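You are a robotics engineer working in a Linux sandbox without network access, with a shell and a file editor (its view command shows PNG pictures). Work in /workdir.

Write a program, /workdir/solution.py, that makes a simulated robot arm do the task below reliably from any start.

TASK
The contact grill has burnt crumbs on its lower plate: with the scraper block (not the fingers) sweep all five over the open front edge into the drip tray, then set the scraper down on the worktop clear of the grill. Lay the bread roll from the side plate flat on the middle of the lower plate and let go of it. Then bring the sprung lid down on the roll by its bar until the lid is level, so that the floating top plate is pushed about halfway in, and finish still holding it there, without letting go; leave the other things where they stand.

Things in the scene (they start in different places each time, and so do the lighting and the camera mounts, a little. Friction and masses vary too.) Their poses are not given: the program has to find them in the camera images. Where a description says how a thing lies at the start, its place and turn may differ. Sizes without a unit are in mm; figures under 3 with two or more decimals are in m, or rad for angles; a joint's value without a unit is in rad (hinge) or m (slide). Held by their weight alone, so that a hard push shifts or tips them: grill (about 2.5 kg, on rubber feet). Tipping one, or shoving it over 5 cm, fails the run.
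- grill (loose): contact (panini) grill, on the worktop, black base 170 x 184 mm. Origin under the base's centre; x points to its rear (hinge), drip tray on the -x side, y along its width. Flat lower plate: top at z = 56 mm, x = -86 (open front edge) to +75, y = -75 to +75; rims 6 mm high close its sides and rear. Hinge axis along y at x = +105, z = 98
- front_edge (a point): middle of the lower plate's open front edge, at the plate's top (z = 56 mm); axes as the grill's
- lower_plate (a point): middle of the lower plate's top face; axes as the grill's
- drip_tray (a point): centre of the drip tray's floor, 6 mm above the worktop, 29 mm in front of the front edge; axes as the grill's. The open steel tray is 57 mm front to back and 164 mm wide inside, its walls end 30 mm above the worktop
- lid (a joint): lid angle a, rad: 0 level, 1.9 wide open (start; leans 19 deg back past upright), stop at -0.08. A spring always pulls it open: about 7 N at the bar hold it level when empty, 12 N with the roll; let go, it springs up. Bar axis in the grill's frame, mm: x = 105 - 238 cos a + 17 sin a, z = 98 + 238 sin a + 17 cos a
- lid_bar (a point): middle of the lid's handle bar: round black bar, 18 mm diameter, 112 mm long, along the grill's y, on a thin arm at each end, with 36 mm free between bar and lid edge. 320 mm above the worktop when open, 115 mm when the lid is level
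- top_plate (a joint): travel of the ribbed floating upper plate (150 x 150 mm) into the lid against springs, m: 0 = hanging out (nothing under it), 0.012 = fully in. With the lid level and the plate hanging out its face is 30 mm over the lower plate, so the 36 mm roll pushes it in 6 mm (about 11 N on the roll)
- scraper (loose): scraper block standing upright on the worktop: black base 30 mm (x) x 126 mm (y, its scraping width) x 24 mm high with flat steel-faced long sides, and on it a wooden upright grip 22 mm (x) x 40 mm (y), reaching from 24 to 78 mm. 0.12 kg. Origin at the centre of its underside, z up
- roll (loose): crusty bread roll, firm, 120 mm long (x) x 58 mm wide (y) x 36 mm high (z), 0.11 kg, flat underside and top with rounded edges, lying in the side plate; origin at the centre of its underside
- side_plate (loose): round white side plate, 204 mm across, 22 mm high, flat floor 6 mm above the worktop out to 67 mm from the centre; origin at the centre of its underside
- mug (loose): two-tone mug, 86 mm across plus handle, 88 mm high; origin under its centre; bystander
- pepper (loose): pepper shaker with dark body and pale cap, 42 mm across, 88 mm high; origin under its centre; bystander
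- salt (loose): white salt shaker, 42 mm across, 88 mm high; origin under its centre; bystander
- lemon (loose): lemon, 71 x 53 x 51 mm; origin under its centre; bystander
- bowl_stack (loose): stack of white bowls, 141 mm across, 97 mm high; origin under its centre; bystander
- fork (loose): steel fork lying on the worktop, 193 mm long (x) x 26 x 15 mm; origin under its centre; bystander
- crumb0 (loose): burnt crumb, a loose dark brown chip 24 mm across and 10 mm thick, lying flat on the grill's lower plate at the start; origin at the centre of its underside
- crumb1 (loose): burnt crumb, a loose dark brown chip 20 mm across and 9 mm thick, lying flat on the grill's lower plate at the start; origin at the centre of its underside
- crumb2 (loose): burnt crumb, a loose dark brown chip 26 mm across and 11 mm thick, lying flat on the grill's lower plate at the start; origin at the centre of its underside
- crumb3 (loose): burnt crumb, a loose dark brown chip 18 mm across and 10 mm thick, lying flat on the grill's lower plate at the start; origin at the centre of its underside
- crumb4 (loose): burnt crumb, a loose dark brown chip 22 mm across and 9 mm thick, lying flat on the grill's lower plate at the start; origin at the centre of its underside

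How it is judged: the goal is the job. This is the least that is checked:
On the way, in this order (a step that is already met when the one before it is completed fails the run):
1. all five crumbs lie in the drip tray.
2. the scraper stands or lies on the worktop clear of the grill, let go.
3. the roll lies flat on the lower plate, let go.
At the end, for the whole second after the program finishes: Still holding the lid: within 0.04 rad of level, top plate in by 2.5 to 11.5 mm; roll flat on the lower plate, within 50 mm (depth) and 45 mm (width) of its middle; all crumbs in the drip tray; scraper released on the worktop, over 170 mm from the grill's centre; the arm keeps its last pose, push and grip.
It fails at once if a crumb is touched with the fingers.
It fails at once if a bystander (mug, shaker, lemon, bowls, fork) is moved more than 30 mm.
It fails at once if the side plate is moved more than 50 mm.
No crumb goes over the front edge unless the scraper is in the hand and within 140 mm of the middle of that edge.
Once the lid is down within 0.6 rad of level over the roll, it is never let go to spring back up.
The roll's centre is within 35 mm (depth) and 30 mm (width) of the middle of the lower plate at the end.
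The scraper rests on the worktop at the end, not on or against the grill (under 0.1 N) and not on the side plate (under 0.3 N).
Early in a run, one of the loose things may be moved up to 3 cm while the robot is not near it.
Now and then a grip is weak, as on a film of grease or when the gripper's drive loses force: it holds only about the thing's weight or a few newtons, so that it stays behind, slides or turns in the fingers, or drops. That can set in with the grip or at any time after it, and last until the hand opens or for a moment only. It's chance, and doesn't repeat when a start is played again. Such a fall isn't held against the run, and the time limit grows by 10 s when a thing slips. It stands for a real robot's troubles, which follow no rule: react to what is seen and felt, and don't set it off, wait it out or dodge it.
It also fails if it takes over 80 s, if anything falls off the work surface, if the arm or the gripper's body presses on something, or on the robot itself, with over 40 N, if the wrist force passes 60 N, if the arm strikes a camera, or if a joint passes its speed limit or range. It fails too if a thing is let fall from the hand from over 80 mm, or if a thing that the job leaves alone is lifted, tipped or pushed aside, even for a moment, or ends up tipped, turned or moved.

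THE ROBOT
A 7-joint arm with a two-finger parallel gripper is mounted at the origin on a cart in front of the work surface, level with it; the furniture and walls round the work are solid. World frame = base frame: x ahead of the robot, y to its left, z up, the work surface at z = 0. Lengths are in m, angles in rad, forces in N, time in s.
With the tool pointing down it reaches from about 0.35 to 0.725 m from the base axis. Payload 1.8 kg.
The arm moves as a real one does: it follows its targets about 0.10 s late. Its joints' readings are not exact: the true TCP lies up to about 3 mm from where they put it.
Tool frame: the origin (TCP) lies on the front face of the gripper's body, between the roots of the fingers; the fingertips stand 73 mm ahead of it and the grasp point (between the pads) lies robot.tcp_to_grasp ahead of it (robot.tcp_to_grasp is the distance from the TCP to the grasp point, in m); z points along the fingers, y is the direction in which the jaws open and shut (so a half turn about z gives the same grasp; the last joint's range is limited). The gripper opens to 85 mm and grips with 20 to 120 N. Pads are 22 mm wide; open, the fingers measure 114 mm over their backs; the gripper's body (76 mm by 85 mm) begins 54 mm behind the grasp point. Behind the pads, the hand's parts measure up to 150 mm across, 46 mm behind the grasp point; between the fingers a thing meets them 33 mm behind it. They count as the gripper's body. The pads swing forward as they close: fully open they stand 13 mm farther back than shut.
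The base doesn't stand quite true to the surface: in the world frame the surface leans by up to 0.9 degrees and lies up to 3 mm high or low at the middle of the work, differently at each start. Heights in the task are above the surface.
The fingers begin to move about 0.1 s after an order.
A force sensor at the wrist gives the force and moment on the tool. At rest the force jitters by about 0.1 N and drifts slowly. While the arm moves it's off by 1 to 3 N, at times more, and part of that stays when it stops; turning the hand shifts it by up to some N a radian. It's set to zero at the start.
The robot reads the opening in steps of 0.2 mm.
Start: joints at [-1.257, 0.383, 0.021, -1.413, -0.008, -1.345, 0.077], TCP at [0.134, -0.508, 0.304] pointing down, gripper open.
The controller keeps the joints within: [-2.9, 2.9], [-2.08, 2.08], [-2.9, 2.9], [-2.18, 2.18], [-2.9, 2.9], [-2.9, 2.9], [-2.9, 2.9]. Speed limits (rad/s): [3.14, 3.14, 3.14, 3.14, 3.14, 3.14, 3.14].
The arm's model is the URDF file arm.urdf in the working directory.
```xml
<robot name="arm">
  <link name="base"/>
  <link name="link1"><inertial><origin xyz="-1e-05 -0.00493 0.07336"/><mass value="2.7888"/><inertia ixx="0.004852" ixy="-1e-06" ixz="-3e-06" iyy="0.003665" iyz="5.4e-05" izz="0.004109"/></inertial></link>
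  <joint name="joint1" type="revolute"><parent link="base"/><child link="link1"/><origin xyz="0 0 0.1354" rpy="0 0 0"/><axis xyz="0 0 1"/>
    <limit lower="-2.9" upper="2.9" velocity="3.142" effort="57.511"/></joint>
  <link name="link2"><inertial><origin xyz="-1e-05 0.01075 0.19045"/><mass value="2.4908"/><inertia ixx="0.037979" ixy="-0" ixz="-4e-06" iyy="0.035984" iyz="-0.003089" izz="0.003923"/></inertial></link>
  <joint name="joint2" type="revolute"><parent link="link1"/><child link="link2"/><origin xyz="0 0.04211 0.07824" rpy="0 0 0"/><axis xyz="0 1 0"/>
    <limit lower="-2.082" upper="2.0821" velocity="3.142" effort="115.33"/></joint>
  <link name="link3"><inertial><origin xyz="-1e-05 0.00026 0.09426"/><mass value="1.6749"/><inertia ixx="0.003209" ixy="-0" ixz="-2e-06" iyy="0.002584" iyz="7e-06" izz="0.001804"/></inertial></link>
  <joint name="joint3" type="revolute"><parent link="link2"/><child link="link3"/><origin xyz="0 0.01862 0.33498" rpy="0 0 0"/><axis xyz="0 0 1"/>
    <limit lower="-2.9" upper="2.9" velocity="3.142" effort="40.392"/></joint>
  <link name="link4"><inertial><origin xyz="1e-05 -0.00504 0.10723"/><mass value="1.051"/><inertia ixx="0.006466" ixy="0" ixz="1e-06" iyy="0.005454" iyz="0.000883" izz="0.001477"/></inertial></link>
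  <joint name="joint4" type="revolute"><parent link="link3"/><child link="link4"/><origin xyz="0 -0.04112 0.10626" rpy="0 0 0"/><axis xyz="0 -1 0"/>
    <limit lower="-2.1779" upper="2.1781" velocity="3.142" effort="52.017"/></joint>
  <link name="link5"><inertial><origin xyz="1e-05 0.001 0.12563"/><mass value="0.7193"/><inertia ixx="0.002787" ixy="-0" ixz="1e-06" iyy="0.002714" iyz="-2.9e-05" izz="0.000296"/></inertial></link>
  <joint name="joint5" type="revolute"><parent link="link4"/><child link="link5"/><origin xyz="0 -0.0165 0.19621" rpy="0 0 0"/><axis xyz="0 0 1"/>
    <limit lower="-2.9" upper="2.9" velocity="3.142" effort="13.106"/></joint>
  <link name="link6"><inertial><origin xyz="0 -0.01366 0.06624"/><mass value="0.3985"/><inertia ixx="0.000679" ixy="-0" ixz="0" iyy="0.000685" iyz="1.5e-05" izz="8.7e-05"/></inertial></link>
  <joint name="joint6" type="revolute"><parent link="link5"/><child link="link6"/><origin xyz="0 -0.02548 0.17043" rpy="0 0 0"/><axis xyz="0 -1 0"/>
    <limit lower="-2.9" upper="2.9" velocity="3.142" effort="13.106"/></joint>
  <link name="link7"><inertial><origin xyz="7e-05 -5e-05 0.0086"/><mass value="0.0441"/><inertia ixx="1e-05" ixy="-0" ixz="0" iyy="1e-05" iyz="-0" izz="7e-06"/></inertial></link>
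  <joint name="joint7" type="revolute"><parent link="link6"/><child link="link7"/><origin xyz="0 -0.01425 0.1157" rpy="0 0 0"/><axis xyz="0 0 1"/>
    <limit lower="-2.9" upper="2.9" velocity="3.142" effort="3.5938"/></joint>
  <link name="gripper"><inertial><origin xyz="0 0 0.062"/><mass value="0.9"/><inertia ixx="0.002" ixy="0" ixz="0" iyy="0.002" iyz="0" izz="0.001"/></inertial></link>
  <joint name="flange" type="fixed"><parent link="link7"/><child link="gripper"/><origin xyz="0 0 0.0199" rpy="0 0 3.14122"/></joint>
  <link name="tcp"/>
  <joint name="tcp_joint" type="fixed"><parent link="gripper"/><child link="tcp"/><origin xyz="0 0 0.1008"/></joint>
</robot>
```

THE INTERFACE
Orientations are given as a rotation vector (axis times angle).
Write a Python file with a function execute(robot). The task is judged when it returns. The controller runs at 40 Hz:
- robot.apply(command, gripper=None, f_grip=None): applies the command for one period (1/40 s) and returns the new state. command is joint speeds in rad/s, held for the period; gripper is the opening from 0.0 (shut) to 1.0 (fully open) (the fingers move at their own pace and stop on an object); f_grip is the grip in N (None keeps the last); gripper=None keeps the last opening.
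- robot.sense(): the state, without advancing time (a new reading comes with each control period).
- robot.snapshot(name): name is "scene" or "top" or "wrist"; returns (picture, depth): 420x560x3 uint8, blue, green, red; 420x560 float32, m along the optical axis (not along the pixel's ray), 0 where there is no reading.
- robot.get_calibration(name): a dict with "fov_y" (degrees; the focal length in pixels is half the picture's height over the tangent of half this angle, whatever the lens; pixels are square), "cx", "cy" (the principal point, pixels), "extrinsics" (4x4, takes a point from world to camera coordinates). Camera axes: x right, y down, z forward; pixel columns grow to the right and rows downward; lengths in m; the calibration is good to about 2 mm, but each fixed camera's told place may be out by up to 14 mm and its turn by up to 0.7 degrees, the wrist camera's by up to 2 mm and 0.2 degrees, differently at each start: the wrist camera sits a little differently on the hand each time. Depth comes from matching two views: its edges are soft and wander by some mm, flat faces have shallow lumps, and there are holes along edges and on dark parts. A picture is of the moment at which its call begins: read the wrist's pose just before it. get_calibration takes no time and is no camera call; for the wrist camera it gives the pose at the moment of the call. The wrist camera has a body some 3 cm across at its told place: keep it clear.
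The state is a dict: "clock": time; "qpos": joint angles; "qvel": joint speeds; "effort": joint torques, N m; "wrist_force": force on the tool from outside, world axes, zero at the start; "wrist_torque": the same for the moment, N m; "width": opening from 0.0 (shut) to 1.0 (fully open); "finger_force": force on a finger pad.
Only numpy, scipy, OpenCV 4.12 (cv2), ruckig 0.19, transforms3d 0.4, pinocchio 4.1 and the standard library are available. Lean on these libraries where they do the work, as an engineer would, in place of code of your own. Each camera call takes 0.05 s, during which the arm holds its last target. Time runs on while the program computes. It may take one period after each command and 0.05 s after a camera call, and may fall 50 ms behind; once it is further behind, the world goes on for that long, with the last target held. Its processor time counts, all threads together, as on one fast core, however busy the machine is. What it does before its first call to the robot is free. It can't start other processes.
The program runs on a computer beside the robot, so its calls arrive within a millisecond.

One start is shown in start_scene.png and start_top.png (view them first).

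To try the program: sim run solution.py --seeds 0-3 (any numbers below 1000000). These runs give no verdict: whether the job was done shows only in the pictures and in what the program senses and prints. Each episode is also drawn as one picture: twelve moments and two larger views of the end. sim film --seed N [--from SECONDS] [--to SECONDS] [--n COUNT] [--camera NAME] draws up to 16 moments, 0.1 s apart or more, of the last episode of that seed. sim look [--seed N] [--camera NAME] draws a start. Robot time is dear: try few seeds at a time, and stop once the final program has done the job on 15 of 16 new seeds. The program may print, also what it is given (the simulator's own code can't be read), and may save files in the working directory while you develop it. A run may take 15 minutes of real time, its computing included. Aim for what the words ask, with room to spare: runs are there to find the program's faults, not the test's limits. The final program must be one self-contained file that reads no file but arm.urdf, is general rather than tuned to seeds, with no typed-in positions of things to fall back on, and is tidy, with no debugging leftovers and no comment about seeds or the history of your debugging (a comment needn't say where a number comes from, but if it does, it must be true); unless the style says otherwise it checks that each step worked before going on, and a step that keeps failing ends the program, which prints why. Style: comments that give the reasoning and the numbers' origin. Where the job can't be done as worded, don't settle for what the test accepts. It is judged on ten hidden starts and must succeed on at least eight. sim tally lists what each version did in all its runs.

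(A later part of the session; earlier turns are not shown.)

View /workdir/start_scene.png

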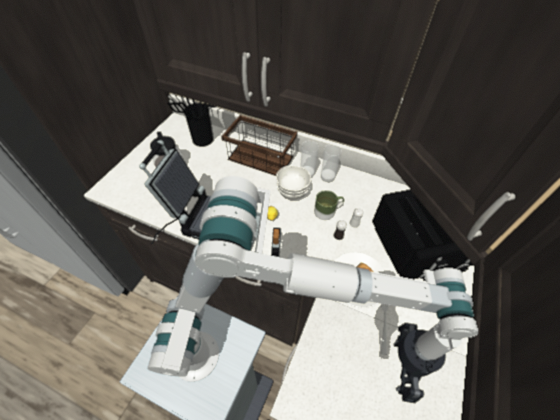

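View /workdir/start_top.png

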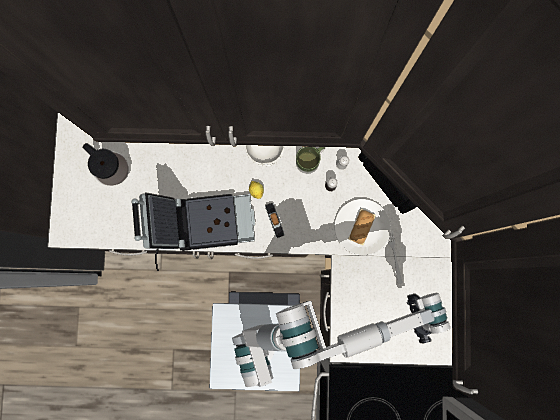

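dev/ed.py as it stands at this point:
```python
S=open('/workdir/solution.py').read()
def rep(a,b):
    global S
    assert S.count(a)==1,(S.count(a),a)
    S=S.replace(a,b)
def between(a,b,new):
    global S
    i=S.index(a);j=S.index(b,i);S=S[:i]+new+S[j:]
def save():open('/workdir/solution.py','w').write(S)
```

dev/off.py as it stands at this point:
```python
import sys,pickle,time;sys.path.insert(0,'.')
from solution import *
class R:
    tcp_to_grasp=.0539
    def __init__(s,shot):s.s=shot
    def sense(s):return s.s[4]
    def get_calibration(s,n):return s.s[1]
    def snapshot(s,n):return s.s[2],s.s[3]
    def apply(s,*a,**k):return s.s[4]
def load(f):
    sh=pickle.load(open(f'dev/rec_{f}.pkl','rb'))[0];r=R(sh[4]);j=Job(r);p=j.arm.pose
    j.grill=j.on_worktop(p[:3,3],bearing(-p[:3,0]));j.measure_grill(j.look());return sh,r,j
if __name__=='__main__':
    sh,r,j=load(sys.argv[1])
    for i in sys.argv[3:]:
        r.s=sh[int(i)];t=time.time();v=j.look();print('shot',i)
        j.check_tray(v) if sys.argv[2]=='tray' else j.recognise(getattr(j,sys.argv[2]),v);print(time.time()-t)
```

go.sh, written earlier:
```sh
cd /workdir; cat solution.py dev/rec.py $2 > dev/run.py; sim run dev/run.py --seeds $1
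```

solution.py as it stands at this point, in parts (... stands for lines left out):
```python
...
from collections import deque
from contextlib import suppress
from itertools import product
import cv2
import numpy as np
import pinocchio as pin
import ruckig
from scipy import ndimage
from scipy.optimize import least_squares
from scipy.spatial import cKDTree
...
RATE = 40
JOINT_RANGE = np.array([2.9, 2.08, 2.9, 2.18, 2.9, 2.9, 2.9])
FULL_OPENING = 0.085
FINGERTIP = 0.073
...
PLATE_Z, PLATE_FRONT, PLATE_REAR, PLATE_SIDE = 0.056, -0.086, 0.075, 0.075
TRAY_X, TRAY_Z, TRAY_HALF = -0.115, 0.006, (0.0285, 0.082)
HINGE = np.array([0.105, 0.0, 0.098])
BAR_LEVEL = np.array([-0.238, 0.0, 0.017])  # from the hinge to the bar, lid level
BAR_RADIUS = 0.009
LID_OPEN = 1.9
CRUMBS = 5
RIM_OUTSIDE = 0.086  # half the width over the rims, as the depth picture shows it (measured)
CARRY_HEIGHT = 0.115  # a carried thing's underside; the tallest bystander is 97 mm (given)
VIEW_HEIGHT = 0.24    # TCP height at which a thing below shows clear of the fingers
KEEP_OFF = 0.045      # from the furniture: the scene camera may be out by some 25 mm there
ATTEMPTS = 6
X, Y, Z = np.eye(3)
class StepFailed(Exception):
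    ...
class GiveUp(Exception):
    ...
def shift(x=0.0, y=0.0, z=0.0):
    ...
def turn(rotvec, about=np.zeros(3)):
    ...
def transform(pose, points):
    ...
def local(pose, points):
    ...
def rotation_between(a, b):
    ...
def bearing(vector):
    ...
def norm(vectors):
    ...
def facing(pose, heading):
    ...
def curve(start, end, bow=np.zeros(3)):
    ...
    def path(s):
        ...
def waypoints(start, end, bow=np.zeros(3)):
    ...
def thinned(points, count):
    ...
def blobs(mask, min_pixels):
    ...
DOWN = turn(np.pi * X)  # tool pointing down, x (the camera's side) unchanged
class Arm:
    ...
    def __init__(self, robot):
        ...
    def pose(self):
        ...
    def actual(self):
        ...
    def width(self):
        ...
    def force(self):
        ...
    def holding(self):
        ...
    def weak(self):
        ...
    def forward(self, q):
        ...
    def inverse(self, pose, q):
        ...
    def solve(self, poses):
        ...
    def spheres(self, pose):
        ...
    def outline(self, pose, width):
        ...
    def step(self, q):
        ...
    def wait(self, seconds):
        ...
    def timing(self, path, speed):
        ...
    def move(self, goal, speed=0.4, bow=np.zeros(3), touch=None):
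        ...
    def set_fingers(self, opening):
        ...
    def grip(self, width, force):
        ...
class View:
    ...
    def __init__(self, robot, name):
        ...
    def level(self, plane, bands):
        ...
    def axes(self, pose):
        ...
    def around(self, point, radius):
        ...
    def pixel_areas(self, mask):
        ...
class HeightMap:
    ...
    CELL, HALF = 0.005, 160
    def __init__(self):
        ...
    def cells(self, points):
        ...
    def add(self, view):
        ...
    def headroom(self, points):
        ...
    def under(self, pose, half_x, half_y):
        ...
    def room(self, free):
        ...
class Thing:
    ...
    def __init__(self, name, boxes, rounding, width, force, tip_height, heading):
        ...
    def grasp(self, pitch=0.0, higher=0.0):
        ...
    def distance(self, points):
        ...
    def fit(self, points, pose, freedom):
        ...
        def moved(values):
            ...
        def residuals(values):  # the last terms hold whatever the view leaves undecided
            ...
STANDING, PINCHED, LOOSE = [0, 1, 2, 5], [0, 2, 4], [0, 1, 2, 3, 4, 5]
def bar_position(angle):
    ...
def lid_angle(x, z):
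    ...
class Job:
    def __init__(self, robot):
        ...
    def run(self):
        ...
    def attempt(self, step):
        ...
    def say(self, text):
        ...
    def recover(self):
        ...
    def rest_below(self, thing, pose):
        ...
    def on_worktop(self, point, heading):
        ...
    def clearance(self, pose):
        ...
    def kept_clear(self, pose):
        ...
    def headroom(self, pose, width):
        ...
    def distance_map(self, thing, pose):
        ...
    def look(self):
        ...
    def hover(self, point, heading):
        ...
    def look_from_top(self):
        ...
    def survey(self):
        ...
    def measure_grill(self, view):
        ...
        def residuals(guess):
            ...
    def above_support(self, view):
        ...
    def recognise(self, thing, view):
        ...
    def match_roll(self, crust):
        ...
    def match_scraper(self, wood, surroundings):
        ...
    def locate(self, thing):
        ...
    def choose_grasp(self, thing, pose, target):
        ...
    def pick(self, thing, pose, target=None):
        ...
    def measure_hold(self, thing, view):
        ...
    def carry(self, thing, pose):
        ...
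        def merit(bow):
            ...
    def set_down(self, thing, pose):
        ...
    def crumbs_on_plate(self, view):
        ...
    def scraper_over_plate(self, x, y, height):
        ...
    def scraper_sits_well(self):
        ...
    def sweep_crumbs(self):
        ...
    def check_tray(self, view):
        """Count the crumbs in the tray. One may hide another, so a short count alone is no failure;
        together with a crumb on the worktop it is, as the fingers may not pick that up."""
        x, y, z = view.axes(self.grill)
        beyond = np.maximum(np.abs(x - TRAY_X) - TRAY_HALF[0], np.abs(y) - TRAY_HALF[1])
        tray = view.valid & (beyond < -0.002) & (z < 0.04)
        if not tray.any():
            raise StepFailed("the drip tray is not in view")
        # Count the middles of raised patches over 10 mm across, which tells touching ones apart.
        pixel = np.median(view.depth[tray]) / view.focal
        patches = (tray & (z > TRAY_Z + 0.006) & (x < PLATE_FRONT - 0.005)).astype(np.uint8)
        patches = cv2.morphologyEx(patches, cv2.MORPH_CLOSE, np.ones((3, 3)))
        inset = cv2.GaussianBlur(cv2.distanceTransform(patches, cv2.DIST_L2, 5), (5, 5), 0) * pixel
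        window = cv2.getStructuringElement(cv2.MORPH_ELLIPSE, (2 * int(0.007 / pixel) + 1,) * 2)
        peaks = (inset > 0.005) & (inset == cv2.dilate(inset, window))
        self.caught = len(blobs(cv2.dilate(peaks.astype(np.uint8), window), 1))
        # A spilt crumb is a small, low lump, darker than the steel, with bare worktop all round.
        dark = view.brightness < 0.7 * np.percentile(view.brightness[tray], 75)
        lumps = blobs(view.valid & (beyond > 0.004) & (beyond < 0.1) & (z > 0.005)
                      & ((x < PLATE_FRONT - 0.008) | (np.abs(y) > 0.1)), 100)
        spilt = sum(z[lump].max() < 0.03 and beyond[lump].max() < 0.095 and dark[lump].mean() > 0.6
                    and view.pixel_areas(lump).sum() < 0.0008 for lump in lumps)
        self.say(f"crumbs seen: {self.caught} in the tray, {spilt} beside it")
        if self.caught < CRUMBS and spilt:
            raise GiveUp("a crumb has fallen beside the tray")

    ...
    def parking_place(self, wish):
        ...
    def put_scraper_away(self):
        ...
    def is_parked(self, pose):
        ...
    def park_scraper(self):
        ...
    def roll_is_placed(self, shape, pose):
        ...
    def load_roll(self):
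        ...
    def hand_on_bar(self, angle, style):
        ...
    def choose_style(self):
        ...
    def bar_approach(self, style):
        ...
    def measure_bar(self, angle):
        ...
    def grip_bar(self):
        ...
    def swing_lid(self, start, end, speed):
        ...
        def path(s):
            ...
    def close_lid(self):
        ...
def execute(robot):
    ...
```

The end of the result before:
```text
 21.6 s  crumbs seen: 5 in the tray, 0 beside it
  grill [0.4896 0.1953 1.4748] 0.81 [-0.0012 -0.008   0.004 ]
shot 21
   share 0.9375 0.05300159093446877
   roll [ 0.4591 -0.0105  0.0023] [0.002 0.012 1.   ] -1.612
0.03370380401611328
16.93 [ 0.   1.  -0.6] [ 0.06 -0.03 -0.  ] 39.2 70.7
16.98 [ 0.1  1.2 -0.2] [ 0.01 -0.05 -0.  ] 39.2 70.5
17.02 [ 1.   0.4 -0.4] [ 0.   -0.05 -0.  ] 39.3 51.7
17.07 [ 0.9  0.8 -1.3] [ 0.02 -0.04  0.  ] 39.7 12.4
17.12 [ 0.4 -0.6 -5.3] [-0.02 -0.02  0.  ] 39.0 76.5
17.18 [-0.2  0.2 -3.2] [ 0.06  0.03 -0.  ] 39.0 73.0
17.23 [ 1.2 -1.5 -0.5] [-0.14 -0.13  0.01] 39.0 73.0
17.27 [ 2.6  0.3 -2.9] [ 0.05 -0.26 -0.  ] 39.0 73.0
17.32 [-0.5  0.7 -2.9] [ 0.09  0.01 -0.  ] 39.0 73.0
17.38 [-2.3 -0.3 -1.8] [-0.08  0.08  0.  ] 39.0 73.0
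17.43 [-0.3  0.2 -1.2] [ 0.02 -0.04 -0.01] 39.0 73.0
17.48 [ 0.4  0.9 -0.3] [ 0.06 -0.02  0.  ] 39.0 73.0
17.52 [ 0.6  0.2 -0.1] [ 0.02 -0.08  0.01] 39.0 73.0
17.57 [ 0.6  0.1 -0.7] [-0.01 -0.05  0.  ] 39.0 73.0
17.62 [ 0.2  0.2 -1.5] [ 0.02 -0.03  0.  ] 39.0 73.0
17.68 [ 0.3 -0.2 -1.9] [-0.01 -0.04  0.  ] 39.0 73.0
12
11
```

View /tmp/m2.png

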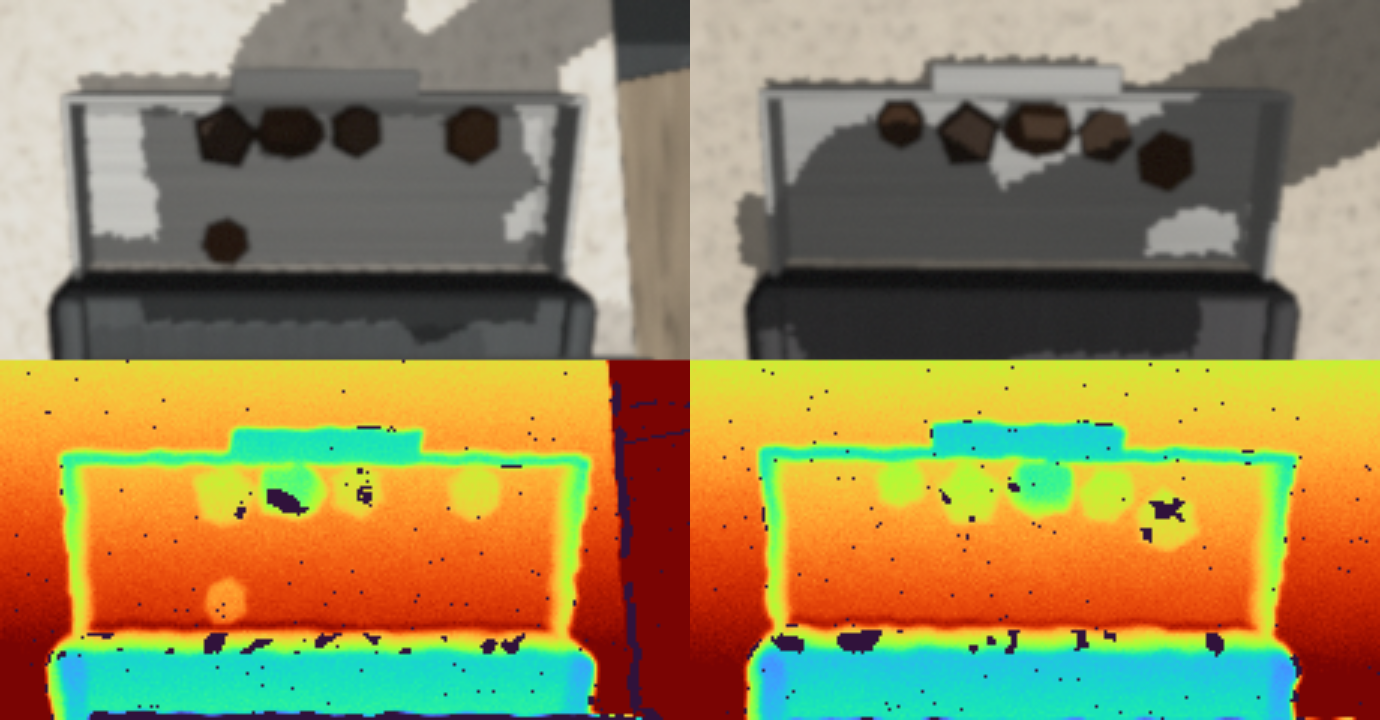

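```bash
cd /workdir; cat > /tmp/e.py <<'E'
import sys;sys.path.insert(0,'dev')
from ed import *
rep("        patches = cv2.morphologyEx(patches, cv2.MORPH_CLOSE, np.ones((3, 3)))\n","        patches |= cv2.dilate(patches, np.ones((11, 11))) & (view.depth == 0)  # dark parts have holes\n")
rep(" & (x < PLATE_FRONT - 0.005)).astype",").astype")
save()
E
python3 /tmp/e.py;(python3 dev/off.py 74032 tray 12; python3 dev/off.py 9563 tray 15; python3 dev/off.py 22975 tray 11;python3 dev/off.py 95722 tray 10; for f in 45478 33320 54309 70669; do python3 dev/off.py $f tray 8;done)|grep seen
cat > dev/d4.py <<'E'

_pick=Job.pick;_done=set()
def _p(self,thing,pose,target=None):
    _pick(self,thing,pose,target)
    if _done or thing is not self.roll:return
    _done.add(1);h=np.linalg.inv(thing.in_hand);a=self.arm
    P=self.grill@shift(-.157,0,.037)@turn(-np.pi/2*Z)@turn(1.05*X)
    a.move(shift(z=.09)@P@h,.3);a.move(P@h,.15,touch=6);a.set_fingers(.064);a.move(a.pose@shift(z=-.06),.08)
    raise StepFailed('INJECTED')
Job.pick=_p
E
bash dev/go.sh 4 dev/d4.py | grep -v -e match -e hold; grep -v '# DBG' solution.py | sed -n '325,900p'
```

```text
 22.4 s  crumbs seen: 5 in the tray, 0 beside it
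 48.7 s  crumbs seen: 5 in the tray, 0 beside it
 33.2 s  crumbs seen: 5 in the tray, 0 beside it
 21.6 s  crumbs seen: 4 in the tray, 0 beside it
 15.2 s  crumbs seen: 5 in the tray, 0 beside it
 16.9 s  crumbs seen: 5 in the tray, 0 beside it
 16.3 s  crumbs seen: 5 in the tray, 0 beside it
 15.8 s  crumbs seen: 5 in the tray, 0 beside it
seed 4: ran (55.1 s)
  peaks (forces smoothed over 0.04 s; joint_speed as a share of its limit): {'wrist_N': 15.07, 'joint_speed': 0.56}
  printed:
      grill [0.4662 0.2102 1.3797] 0.9666666666666667 [-0.0054 -0.0046  0.0019]
      4.7 s  survey: done
       scraper [ 0.5879 -0.2917 -0.0013] [0.009 0.005 1.   ] 3.001
       grasp -0.24727566442183205 [-0.2   0.03  0.  ] 0.03817854900400909 0.011999307172498919
      grill [0.4661 0.2102 1.3761] 0.8566666666666667 [-0.0049 -0.0041  0.0016]
       crumbs [[-0.019, 0.009, 0.067], [-0.059, -0.02, 0.066], [0.016, 0.039, 0.065], [-0.05, 0.049, 0.065], [0.011, -0.047, 0.066]] 0.056700733
     18.4 s  crumbs seen: 5 in the tray, 0 beside it
      grill [0.4664 0.2102 1.384 ] 0.93 [-0.0049 -0.0041  0.0017]
       crumbs [] 0.05657535
     19.5 s  sweep crumbs: done
       park -0.033523882208685234 [ 0.48 -0.29] -1.711213398005465
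       park -0.034366202932661585 [ 0.46 -0.24] -2.1039226171414587
       touch True 0.0007736197799305677
       scraper [ 4.633e-01 -2.412e-01 -2.000e-04] [0.008 0.006 1.   ] -0.521
       parked? 0 0.012027083814910324
     26.1 s  park scraper: done
       share 0.9025 0.05466219865929649
       roll [ 0.3251 -0.3904  0.0072] [0.012 0.005 1.   ] -1.487
       roll at -0.616485715498538 0.027344420512428618 0.005509421647954522
       grasp -0.5998148179689984 [ 0. -0. -0.] 0.003970724370133721 0.12036536628000849
     35.4 s  load roll: INJECTED
       share 0.945 0.054783962139168516
       roll [ 0.4351  0.0123 -0.0013] [0.009 0.007 1.   ] -1.838
       roll at -0.20026919046724556 -0.00601722764435359 -0.0007327722959809174
       grasp -0.13530376647431397 [-0.  0. -0.] 0.0010242584185695385 0.18295466658670848
       touch True 0.008863916948306322
      grill [0.4693 0.2091 1.3785] 0.8512110726643599 [-0.0074 -0.0051  0.0027]
       share 0.9225 0.05406290582214113
       roll [0.473  0.206  0.0542] [0.007 0.005 1.   ] -1.757
       roll at -0.002720651650652844 -0.0038665395575608248 0.056103133582763885
     45.2 s  load roll: done
       style (0.3, 0.15, 0.26, 0.7) 0.05924649068363739
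       bar [0.0933 0.2214] 3701 0.0003747712652733609
       bar [-0.2371  0.0197] 1984 0.0003592574925969025
     53.1 s  lid +0.011 rad from level, held down with 12 N
        [-0.00133978 -0.00088176  0.0060777 ] [-5.88411956 -1.33923005 12.46564358] 0.01675714285714286 30.491022169589996
       bar [-0.2373  0.0174] 1972 0.00037203964865096563
     53.8 s  lid +0.002 rad from level, held down with 14 N
        [-0.00212596 -0.00082469  0.00608928] [-5.49248504 -1.28444776 13.7857721 ] 0.01675714285714286 30.676555931568146
     53.8 s  close lid: done
    dev/rec_33320.pkl
seed 4 drawn, picture: /workdir/pics/film_15_4.png
1 run
        """The points' x, y and z in a frame."""
        return cv2.split(cv2.transform(self.points, np.linalg.inv(pose)[:3]))

    def around(self, point, radius):
        x, y, _ = self.axes(shift(*point[:2]))
        return cv2.magnitude(x, y) < radius

    def pixel_areas(self, mask):
        return (self.depth[mask] / self.focal) ** 2


class HeightMap:
    """What the wrist camera last saw over each 5 mm cell of the worktop; NaN where it has not."""
    CELL, HALF = 0.005, 160

    def __init__(self):
        self.heights = np.full((2 * self.HALF, 2 * self.HALF), np.nan, np.float32)
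        self.xy = (np.moveaxis(np.indices(self.heights.shape), 0, -1) - self.HALF) * self.CELL

    def cells(self, points):
        index = np.clip(np.rint(points[..., :2] / self.CELL).astype(int) + self.HALF, 0, 2 * self.HALF - 1)
        return index[..., 0], index[..., 1]

    def add(self, view):
        mask = view.solid[::2, ::2]
        cells = self.cells(view.points[::2, ::2][mask])
        self.heights[cells] = -np.inf
        np.maximum.at(self.heights, cells, view.height[::2, ::2][mask])

    def headroom(self, points):
        """How far the lowest-clearing of some points (x, y, height) is above what was seen there."""
        return (points[:, 2] - np.nan_to_num(self.heights[self.cells(points)])).min()

    def under(self, pose, half_x, half_y):
        offset = np.abs((self.xy - pose[:2, 3]) @ pose[:2, :2])
        return (offset[..., 0] < half_x) & (offset[..., 1] < half_y)

    def room(self, free):
        """Each cell's distance from the nearest one that is not free, lone depth holes ignored."""
        holes = np.isnan(self.heights) & ndimage.binary_closing(free)
        return cv2.distanceTransform((free | holes).astype(np.uint8), cv2.DIST_L2, 5) * self.CELL


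class Thing:
    """A thing to pick up: boxes (centre, half sizes) with rounded edges, gripped across its y."""

    def __init__(self, name, boxes, rounding, width, force, tip_height, heading):
        self.name, self.boxes, self.rounding = name, np.array(boxes), rounding
        self.width, self.force = width, force
        self.tip_height = tip_height
        self.heading = heading  # the camera's side, from straight outwards: keeps joint 7 in range
        self.place = None       # where it was last known to be
        self.origin = None      # the pose from which it was last picked up
        self.in_hand = None     # its pose in the tool frame while it is held

    def grasp(self, pitch=0.0, higher=0.0):
        """The TCP in the thing's frame; pitching it about the jaws' axis takes the tips no lower."""
        tips = self.tip_height + higher + 0.011 * abs(np.sin(pitch))
        return shift(z=tips) @ turn(pitch * Y) @ shift(z=FINGERTIP) @ DOWN

    def distance(self, points):
        """Signed distance from the surface, for points in the thing's frame."""
        beyond = np.abs(points[..., None, :] - self.boxes[:, 0]) - self.boxes[:, 1] + self.rounding
        return (norm(np.maximum(beyond, 0)) + np.minimum(beyond.max(-1), 0)).min(-1) - self.rounding

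    def fit(self, points, pose, freedom):
        """Refine a pose to the points; also gives the share of them that lie on the surface."""
        points = thinned(points, 400)

        def moved(values):
            change = np.zeros(6)
            change[freedom] = values
            return pose @ shift(*change[:3]) @ turn(change[3:] / 0.05, self.boxes[0, 0])  # turns as arcs at 50 mm

        def residuals(values):  # the last terms hold whatever the view leaves undecided
            return np.r_[self.distance(local(moved(values), points)), 0.2 * values]

        result = least_squares(residuals, np.zeros(len(freedom)), loss="soft_l1", f_scale=0.001,
                               x_scale=0.01, ftol=1e-3, max_nfev=25)
        return moved(result.x), np.mean(np.abs(result.fun[:len(points)]) < 0.003)


# What a fit may change, of x, y, z and the turns about them: standing flat, between the pads, anyhow.
STANDING, PINCHED, LOOSE = [0, 1, 2, 5], [0, 2, 4], [0, 1, 2, 3, 4, 5]


def bar_position(angle):
    """The bar's middle in the grill's frame."""
    return HINGE + pin.exp3(angle * Y) @ BAR_LEVEL


def lid_angle(x, z):
    """The lid's angle when its bar is at x, z from the hinge."""
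    return np.arctan2(z, -x) - np.arctan2(BAR_LEVEL[2], -BAR_LEVEL[0])


# ---------------------------------------------------------------- the job

class Job:
    def __init__(self, robot):
        # Gripped across the 40 mm of its grip, the open fingers stay over the scraper's own base,
        # clear of its neighbours, and the hand later turns its narrow side to the open lid.
        self.scraper = Thing("scraper", [[(0, 0, 0.012), (0.015, 0.063, 0.012)],
                                         [(0, 0, 0.051), (0.011, 0.020, 0.027)]],
                             rounding=0.002, width=0.040, force=70, tip_height=0.038, heading=-1.0)
        self.roll = Thing("roll", [[(0, 0, 0.018), (0.060, 0.029, 0.018)]],
                          rounding=0.010, width=0.058, force=40, tip_height=0.005, heading=0.7)
        self.roll_on_edge = Thing("roll on its edge", [[(0, 0, 0.029), (0.060, 0.018, 0.029)]],
                                  rounding=0.010, width=0.036, force=40, tip_height=0.028, heading=0.7)
        self.map = HeightMap()
        self.plane = np.zeros(3)
        self.grill = self.furniture = None
        self.caught = 0  # crumbs last counted in the tray
        self.style = self.bar_offset = self.unloaded = None
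        self.robot = robot
        self.arm = Arm(robot)

    def run(self):
        for step in (self.survey, self.sweep_crumbs, self.park_scraper, self.load_roll, self.close_lid):
            self.attempt(step)

    def attempt(self, step):
        name = step.__name__.replace("_", " ")
        for count in range(ATTEMPTS):
            try:
                if count:
                    self.recover()
                step()
                self.say(f"{name}: done")
                return
            except StepFailed as trouble:
                self.say(f"{name}: {trouble}")
        raise GiveUp(f"'{name}' failed {ATTEMPTS} times")

    def say(self, text):
        print(f"{self.arm.state['clock']:5.1f} s  {text}")

    def recover(self):
        """Put down what is slipping, if there is a place for it below, and back off upwards."""
        arm = self.arm
        rise = VIEW_HEIGHT - arm.pose[2, 3]
        for thing in (self.scraper, self.roll, self.roll_on_edge):
            if thing.in_hand is None:
                continue
            pose = arm.pose @ thing.in_hand
            if arm.holding and arm.weak and (rest := self.rest_below(thing, pose)) is not None:
                with suppress(StepFailed):  # it may yet fall on the way down
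                    return self.set_down(thing, rest)
            if arm.holding:
                rise = CARRY_HEIGHT - (arm.pose @ thing.in_hand)[2, 3]
            else:
                thing.place, thing.in_hand = pose[:3, 3], None
        if not arm.holding:
            arm.set_fingers(FULL_OPENING)
        arm.move(self.kept_clear(shift(z=max(0, rise)) @ arm.pose), 0.25)

    def rest_below(self, thing, pose):
        """Where a held thing can be stood without carrying it any further, or None."""
        x, y, z = local(self.grill, pose[:3, 3])
        if thing is self.scraper and abs(x) < 0.1 and abs(y) < 0.015 and z < PLATE_Z + 0.022:
            return self.scraper_over_plate(max(x, -0.03), y, 0)  # back along the swept track, off the edge
        if norm(pose[:2, 3] - thing.origin[:2, 3]) < 0.02:
            return thing.origin
        if np.all(np.abs(self.map.heights[self.map.under(pose, *(thing.boxes[0, 1, :2] + 0.02))]) < 0.006):
            return self.on_worktop(pose[:3, 3], bearing(pose[:3, 0])) if pose[2, 2] > 0.9 else None
        return None

    # ------------------------------------------------------------ surroundings

    def on_worktop(self, point, heading):
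        """A frame on the leaning worktop, z along its normal."""
        a, b, c = self.plane
        return shift(point[0], point[1], a * point[0] + b * point[1] + c) @ turn([b, -a, 0]) @ turn(heading * Z)

    def clearance(self, pose):
        """The gap between wrist, hand or camera and the furniture, and the direction across it."""
        centres, radii = self.arm.spheres(pose)
        distances, nearest = self.furniture.query(centres)
        worst = np.argmin(distances - radii)
        return distances[worst] - radii[worst], self.furniture.data[nearest[worst]] - centres[worst]

    def kept_clear(self, pose):
        """The pose, leant about the fingertips as far as it takes to keep off the furniture."""
        for _ in range(12):
            gap, towards = self.clearance(pose)
            if gap > KEEP_OFF:
                break
            axis = np.cross(towards, Z)
            pose = turn(0.03 * axis / norm(axis), transform(pose, FINGERTIP * Z)) @ pose
        return pose

    def headroom(self, pose, width):
        """The gap between the hand, open or closed to a width, and whatever stands below it."""
        points = self.arm.outline(pose, width)
        points[:, 2] -= points[:, :2] @ self.plane[:2] + self.plane[2]
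        return self.map.headroom(points)

    def distance_map(self, thing, pose):
        """How far what stands in each map cell is from a thing's surface."""
        distances = np.full(self.map.heights.shape, np.inf)
        near = (norm(self.map.xy - pose[:2, 3]) < 0.12) & np.isfinite(self.map.heights)
        xy = self.map.xy[near]
        z = self.map.heights[near] + xy @ self.plane[:2] + self.plane[2]
        distances[near] = thing.distance(local(pose, np.c_[xy, z]))
        return distances

    def look(self):
        """A wrist picture once the arm has settled, with the hand itself masked out."""
        self.arm.wait(0.2)
        view = View(self.robot, "wrist")
        x, y, z = view.axes(self.arm.actual)
        view.valid &= (z > FINGERTIP + 0.004) | (x > 0.02) | view.brown
        loaded = self.arm.held_width is not None
        view.solid &= (z > (0.125 if loaded else 0.085)) | (x > 0.075) | (np.abs(y) > 0.09)
        self.plane = view.level(self.plane, (0.012, 0.005, 0.003, 0.002))
        self.map.add(view)
        return view

    def hover(self, point, heading):
        """Go to look down on a point, from within the ring that the arm reaches well."""
        radius = norm(point[:2])
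        above = point[:2] * np.clip(radius, 0.38, 0.62) / radius
        self.arm.move(self.kept_clear(shift(*above, VIEW_HEIGHT) @ turn(heading * Z) @ DOWN), 0.5)

    def look_from_top(self):
        """The top view and, for scraper and roll, where it shows them."""
        view = View(self.robot, "top")
        view.level(np.zeros(3), (0.04, 0.02, 0.012))
        patches = []
        for blob in blobs(view.brown & ~(view.valid & (view.height < -0.03)) & view.around((0, 0), 0.72), 20):
            seen = blob & view.valid
            if seen.sum() > 5 and 0.01 < np.median(view.height[seen]) < 0.15:
                area = view.pixel_areas(seen).mean() * blob.sum()
                patches.append((view.brightness[blob].sum(), area, np.median(view.points[seen], 0)))
        # The roll is the most brown there is (70 cm2), the grip next (9 cm2); crumbs are small and dark.
        patches.sort(key=lambda patch: patch[0], reverse=True)
        things = (self.roll, self.scraper) if patches and patches[0][1] > 0.0024 else (self.scraper,)
        return view, {thing: patch[2] for thing, patch in zip(things, patches)}

    def survey(self):
        """Find everything roughly from afar, then the grill exactly."""
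        scene = View(self.robot, "scene")
        top, places = self.look_from_top()
        # The lower plate is by far the largest face at its height; the open lid stands behind it.
< truncated lines 299-384 >
...qrt(12 * spreads[2]) < 0.14:  # the length of an evenly filled box
            return None
        guess = self.on_worktop(crust.mean(0), bearing(axes[:, 2]))
        guess[2, 3] = np.median(crust[:, 2]) - 0.036
        middle = self.roll.boxes[0, 0]
        pose, share = self.roll.fit(crust, guess, STANDING)
        low, high = np.percentile(local(pose, crust)[:, :2], (0.3, 99.7), axis=0)
        if share > 0.85 and high[1] - low[1] > 0.046:
            return self.roll, pose @ shift(*(low + high) / 2)  # the flat top leaves the fit some play
        seen, matches = cKDTree(crust), []
        for bank in (0, 0.7, -0.7, 1.3, -1.3):
            pose, share = self.roll.fit(crust, guess @ shift(z=-0.008 * abs(bank)) @ turn(bank * X, middle), LOOSE)
            quarters = round(np.arctan2(-pose[2, 1], pose[2, 2]) / (np.pi / 2))  # to the face that is uppermost
            shape = self.roll_on_edge if quarters % 2 else self.roll
            centre, half = shape.boxes[0]
            pose = pose @ shift(*middle) @ turn(quarters * np.pi / 2 * X) @ shift(*-centre)
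            # A narrow side also fits part of a broad one, so ask that the whole upper face be seen.
            face = centre + half * list(product((-0.6, 0, 0.6), (-0.7, 0, 0.7), (1,)))
            if share > 0.7:
                matches.append((seen.query(transform(pose, face))[0].mean() - 0.01 * share, (shape, pose)))
        return min(matches, key=lambda match: match[0])[1] if matches else None

    def match_scraper(self, wood, surroundings):
        """Try the model about the wooden grip at every turn: standing, failing that toppled."""
        scraper = self.scraper
        if not 0.028 < np.sqrt(12 * np.linalg.eigvalsh(np.cov(wood.T))[2]) < 0.085:
            return None
        crown = wood[wood[:, 2] > np.percentile(wood[:, 2], 90) - 0.006].mean(0)
        turns = [turn(angle * Z) for angle in np.linspace(0, 2 * np.pi, 36, endpoint=False)]
        level = self.on_worktop(crown, 0)
        level[2, 3] = crown[2] - 0.078
        standing = (level @ yaw for yaw in turns)
        toppled = (shift(*(wood.mean(0) - 0.011 * Z)) @ yaw @ turn(bank * X) @ turn(pitch * Y) @ shift(z=-0.053)
                   for yaw, bank, pitch in product(turns, (-0.4, 0, 0.4), (0, 0.4, 0.8, 1.2, 1.6, 2.0)))
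        few = thinned(surroundings, 200)
        for guesses, freedom in ((standing, STANDING), (toppled, LOOSE)):
            matches = []
            ranked = sorted(guesses, key=lambda g: np.minimum(np.abs(scraper.distance(local(g, few))), 0.01).sum())
            for pose in ranked[:1 if freedom is STANDING else 4]:
                for reach in (0.012, 0.008):
                    own = surroundings[scraper.distance(local(pose, surroundings)) < reach]
                    if len(own) < 100:
                        break
                    pose, share = scraper.fit(own, pose, freedom)
                else:
                    # A true match has the wood on the grip alone, and most of the base's length besides.
                    grip = local(pose, wood)
                    on_grip = np.mean((np.abs(scraper.distance(grip)) < 0.004) & (np.abs(grip[:, 1]) < 0.025))
                    if share > 0.75 and on_grip > 0.85 and np.ptp(local(pose, own)[:, 1]) > 0.09:
                        matches.append((share * len(own), pose))
            if matches:
                return scraper, max(matches, key=lambda match: match[0])[1]
        return None

    def locate(self, thing):
        """Look for a thing where it was last known, then where the hand hid the view, then where
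        the top camera shows it."""
        for back, ask_top in ((0, False), (0.11, False), (0, True)):
            if ask_top:
                thing.place = self.look_from_top()[1].get(thing, thing.place)
            heading = bearing(thing.place) + thing.heading
            if norm(thing.place[:2] - self.grill[:2, 3]) < 0.2:
                heading = bearing(-self.grill[:3, 0])
            x, y, z = local(self.grill, thing.place - back * turn(heading * Z)[:3, 0])
            self.hover(transform(self.grill, np.array([min(x, 0.05), y, z])), heading)  # short of the lid
            if match := self.recognise(thing, self.look()):
                return match
        raise StepFailed(f"the {thing.name} is not to be seen")

    # ------------------------------------------------------------ handling

    def choose_grasp(self, thing, pose, target):
        """The thing's frame (it is symmetric) and the TCP for the plainest grip that is clear and in
        reach, at the target too if there is one. A toppled scraper comes out gripped at a slant,
        so that it can be stood up."""
        options = []
        pitches = np.linspace(-1.2, 1.2, 13) if pose[2, 2] < 0.95 else (0, 0.2, -0.2)
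        banks = (0, 0.3, -0.3) if thing is self.roll else (0,)  # the closing jaws turn the roll to suit
        for flip, bank, pitch, higher in product((0, np.pi), banks, pitches, (0, 0.004, 0.008, 0.012)):
            frame = pose @ turn(flip * Z) @ turn(bank * X, thing.boxes[0, 0])
            grasp = frame @ thing.grasp(pitch, higher)
            slant = np.arccos(np.clip(-grasp[2, 2], -1, 1))
            if slant > 1.0:
                continue
            headroom, gap = self.headroom(grasp, thing.width), self.clearance(grasp)[0]
            if headroom > -0.006:  # the map's edges are soft by about that much
                wrong_side = np.cos(bearing(grasp[:3, 0]) - bearing(pose[:3, 3]) - thing.heading) < 0
                awkward = pitch ** 2 + slant ** 2 + abs(bank) + 10 * higher + 0.5 * wrong_side
                options.append((awkward - 150 * min(headroom, 0.001) - 15 * min(gap, 0.03), frame, grasp))
        for _, frame, grasp in sorted(options, key=lambda option: option[0]):
            poses = waypoints(self.arm.pose, shift(z=0.1) @ grasp) + [grasp]
            if target is not None:
                poses += waypoints(grasp, target @ np.linalg.inv(frame) @ grasp)
            if self.arm.solve(poses) is not None:
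                return frame, grasp
        raise StepFailed(f"there is no clear way to grip the {thing.name}")

    def pick(self, thing, pose, target=None):
        """Grip a thing from above and lift it to carrying height."""
        arm = self.arm
        self.map.heights[self.distance_map(thing, pose) < 0.008] = 0  # it is no obstacle to itself
        pose, grasp = self.choose_grasp(thing, pose, target)
        lift = max(0.06, CARRY_HEIGHT - pose[2, 3]) + 0.04 * (1 - pose[2, 2])  # more, to swing upright
        # Under a cabinet the wrist has to lean out early in the lift, which takes an extra waypoint.
        heights = (0.05, lift) if self.clearance(shift(z=0.05) @ grasp)[0] < 0.02 else (lift,)
        way_up = [self.kept_clear(shift(z=height) @ grasp) for height in heights]
        for above in reversed(way_up):
            arm.move(above)
        arm.move(grasp, 0.15)
        arm.wait(0.1)
        arm.grip(thing.width, thing.force)
        thing.origin, thing.in_hand = pose, np.linalg.inv(grasp) @ pose
        for above in way_up:
            arm.move(above, 0.25)
        self.measure_hold(thing, self.look())

    def measure_hold(self, thing, view):
        """Update how a thing sits in the hand; between the pads it can only slide and swing."""
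        hand = self.arm.actual
        x, y, z = view.axes(hand)
        near = view.valid & (z > 0.02) & (z < 0.14) & (np.abs(x) < 0.075) & (np.abs(y) < 0.075)
        points = local(hand, view.points[near if thing is self.scraper else near & view.brown])
        seen, share = thing.fit(points, thing.in_hand, PINCHED) if len(points) > 500 else (None, 0)
        if share < 0.5:
            raise StepFailed(f"the {thing.name} does not show in the hand")
        thing.in_hand = seen

    def carry(self, thing, pose):
        """Bring a held thing to a pose, by the route on which a drop would do least harm:
        away from the worktop's edge and from the bystanders."""
        start, goal = self.arm.pose, self.kept_clear(pose @ np.linalg.inv(thing.in_hand))
        harmless = ((np.abs(self.map.heights) < 0.03) | self.map.under(self.grill @ shift(-0.03), 0.14, 0.11)
                    | self.map.under(shift(*self.scraper.place), 0.04, 0.04))
        # Unseen patches enclosed by worktop are only the shadows of things, not a drop.
        room = self.map.room(harmless | np.isnan(self.map.heights) & ndimage.binary_fill_holes(harmless))
        sideways = np.cross(goal[:3, 3] - start[:3, 3], Z)

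        def merit(bow):
            poses = np.array(waypoints(start, goal, bow))
            gap = min(self.clearance(pose)[0] for pose in poses)
            too_near = max(0, 0.37 - norm(poses[:, :2, 3]).min())
            safety = np.minimum(room[self.map.cells(poses[:, :3, 3])], 0.09).mean()
            return safety + 5 * min(gap, KEEP_OFF) - 5 * too_near - 0.02 * norm(bow)

        self.arm.move(goal, 0.3, max((share * sideways for share in np.linspace(-0.2, 0.2, 7)), key=merit))

    def set_down(self, thing, pose):
        """Lower a held thing until its support is felt, let go and rise to see it."""
        arm = self.arm
        goal = pose @ np.linalg.inv(thing.in_hand)
        if not arm.move(shift(z=0.008) @ goal, 0.15, touch=6):
            arm.wait(0.15)
            t = arm.move(shift(z=-0.003) @ goal, 0.015, touch=2)
        arm.set_fingers(min(FULL_OPENING, thing.width + 0.03))
        thing.place, thing.in_hand = pose[:3, 3], None
        arm.move(self.kept_clear(shift(z=0.13) @ arm.pose), 0.3)
        arm.opening = FULL_OPENING

    # ------------------------------------------------------------ crumbs

    def crumbs_on_plate(self, view):
        """The crumbs' points in the grill's frame; they are 9 to 11 mm thick (given)."""
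        x, y, z = view.axes(self.grill)
        inside = view.solid & (x > PLATE_FRONT - 0.01) & (x < PLATE_REAR - 0.004) & (np.abs(y) < PLATE_SIDE - 0.004)
        crumbs = blobs(inside & (z > PLATE_Z + 0.006) & (z < PLATE_Z + 0.03), 40)
        return local(self.grill, view.points[np.any(crumbs, axis=0)]) if crumbs else np.empty((0, 3))

    def scraper_over_plate(self, x, y, height):
        """The scraper across the plate, with the camera on the tray's side, away from the lid."""
        return self.grill @ shift(x, y, PLATE_Z + height) @ turn(np.pi * Z)

    def scraper_sits_well(self):
        """Firmly held, square enough for the hand to clear the lid, and with the pads still on the grip."""
        change = self.scraper.grasp() @ self.scraper.in_hand
        return not self.arm.weak and change[2, 2] > np.cos(0.27) and change[2, 3] > -0.015

    def sweep_crumbs(self):
        arm, scraper = self.arm, self.scraper
        if scraper.in_hand is None:
            if self.caught == CRUMBS:
                return
            self.pick(*self.locate(scraper))
        for _ in range(3):
            if not self.scraper_sits_well():
                break
            # From over the rear of the plate the camera sees all of it past the scraper.
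            self.carry(scraper, self.scraper_over_plate(0.048, 0, 0.08))
            view = self.look()
            self.measure_hold(scraper, view)
            self.measure_grill(view)
            crumbs = self.crumbs_on_plate(view)
            if not len(crumbs):
                return
            if not self.scraper_sits_well():
                break
            # Come down midway between the last crumb and the rear rim. The blade has 12 mm to
            # each rim; use half of that to centre it on the crumbs.
            start = min((crumbs[:, 0].max() + PLATE_REAR) / 2, crumbs[:, 0].max() + 0.03, PLATE_REAR - 0.019)
            side = np.clip((crumbs[:, 1].min() + crumbs[:, 1].max()) / 2, -0.006, 0.006)
            # The blade skims 2.5 mm over the plate: far below a crumb's top, and not dragging the
            # grill. It goes slowly, so that crumbs drop rather than fly, to 12 mm past the edge.
            end = PLATE_FRONT + 0.015 - 0.012
            hand = np.linalg.inv(scraper.in_hand)
            for x, height, speed in ((start, 0.02, 0.25), (start, 0.0025, 0.04), (end, 0.0025, 0.05), (end, 0.08, 0.3)):
                arm.move(self.scraper_over_plate(x, side, height) @ hand, speed)
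            self.check_tray(self.look())
        self.put_scraper_away()
        raise StepFailed("the scraper was stood down, to be gripped afresh")

    def check_tray(self, view):
        """Count the crumbs in the tray. One may hide another, so a short count alone is no failure;
        together with a crumb on the worktop it is, as the fingers may not pick that up."""
        x, y, z = view.axes(self.grill)
        beyond = np.maximum(np.abs(x - TRAY_X) - TRAY_HALF[0], np.abs(y) - TRAY_HALF[1])
        tray = view.valid & (beyond < -0.002) & (z < 0.04)
        if not tray.any():
            raise StepFailed("the drip tray is not in view")
        # Count the middles of raised patches over 10 mm across, which tells touching ones apart.
        pixel = np.median(view.depth[tray]) / view.focal
        patches = (tray & (z > TRAY_Z + 0.006)).astype(np.uint8)
        patches |= cv2.dilate(patches, np.ones((11, 11))) & (view.depth == 0)  # dark parts have holes
        inset = cv2.GaussianBlur(cv2.distanceTransform(patches, cv2.DIST_L2, 5), (5, 5), 0) * pixel
        window = cv2.getStructuringElement(cv2.MORPH_ELLIPSE, (2 * int(0.007 / pixel) + 1,) * 2)
        peaks = (inset > 0.005) & (inset == cv2.dilate(inset, window))
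        self.caught = len(blobs(cv2.dilate(peaks.astype(np.uint8), window), 1))
        # A spilt crumb is a small, low lump, darker than the steel, with bare worktop all round.
        dark = view.brightness < 0.7 * np.percentile(view.brightness[tray], 75)
        lumps = blobs(view.valid & (beyond > 0.004) & (beyond < 0.1) & (z > 0.005)
                      & ((x < PLATE_FRONT - 0.008) | (np.abs(y) > 0.1)), 100)
        spilt = sum(z[lump].max() < 0.03 and beyond[lump].max() < 0.095 and dark[lump].mean() > 0.6
                    and view.pixel_areas(lump).sum() < 0.0008 for lump in lumps)
        self.say(f"crumbs seen: {self.caught} in the tray, {spilt} beside it")
        if self.caught < CRUMBS and spilt:
            raise GiveUp("a crumb has fallen beside the tray")

    # ------------------------------------------------------------ scraper

    def parking_place(self, wish):
        """Bare worktop on which the scraper can be stood, as near as may be to a wished-for pose."""
        room = self.map.room(np.abs(self.map.heights) < 0.005)
        reach = norm(self.map.xy)
        # It must end over 170 mm from the grill's centre (given); keep 50 mm more.
        fit = (room > 0.025) & (reach > 0.39) & (reach < 0.68) & (norm(self.map.xy - self.grill[:2, 3]) > 0.22)
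        spots = self.map.xy[::2, ::2][fit[::2, ::2]]
        options = []
        for twist in np.linspace(-np.pi / 2, np.pi / 2, 9):
            heading = bearing(wish[:3, 1]) - np.pi / 2 + twist
```

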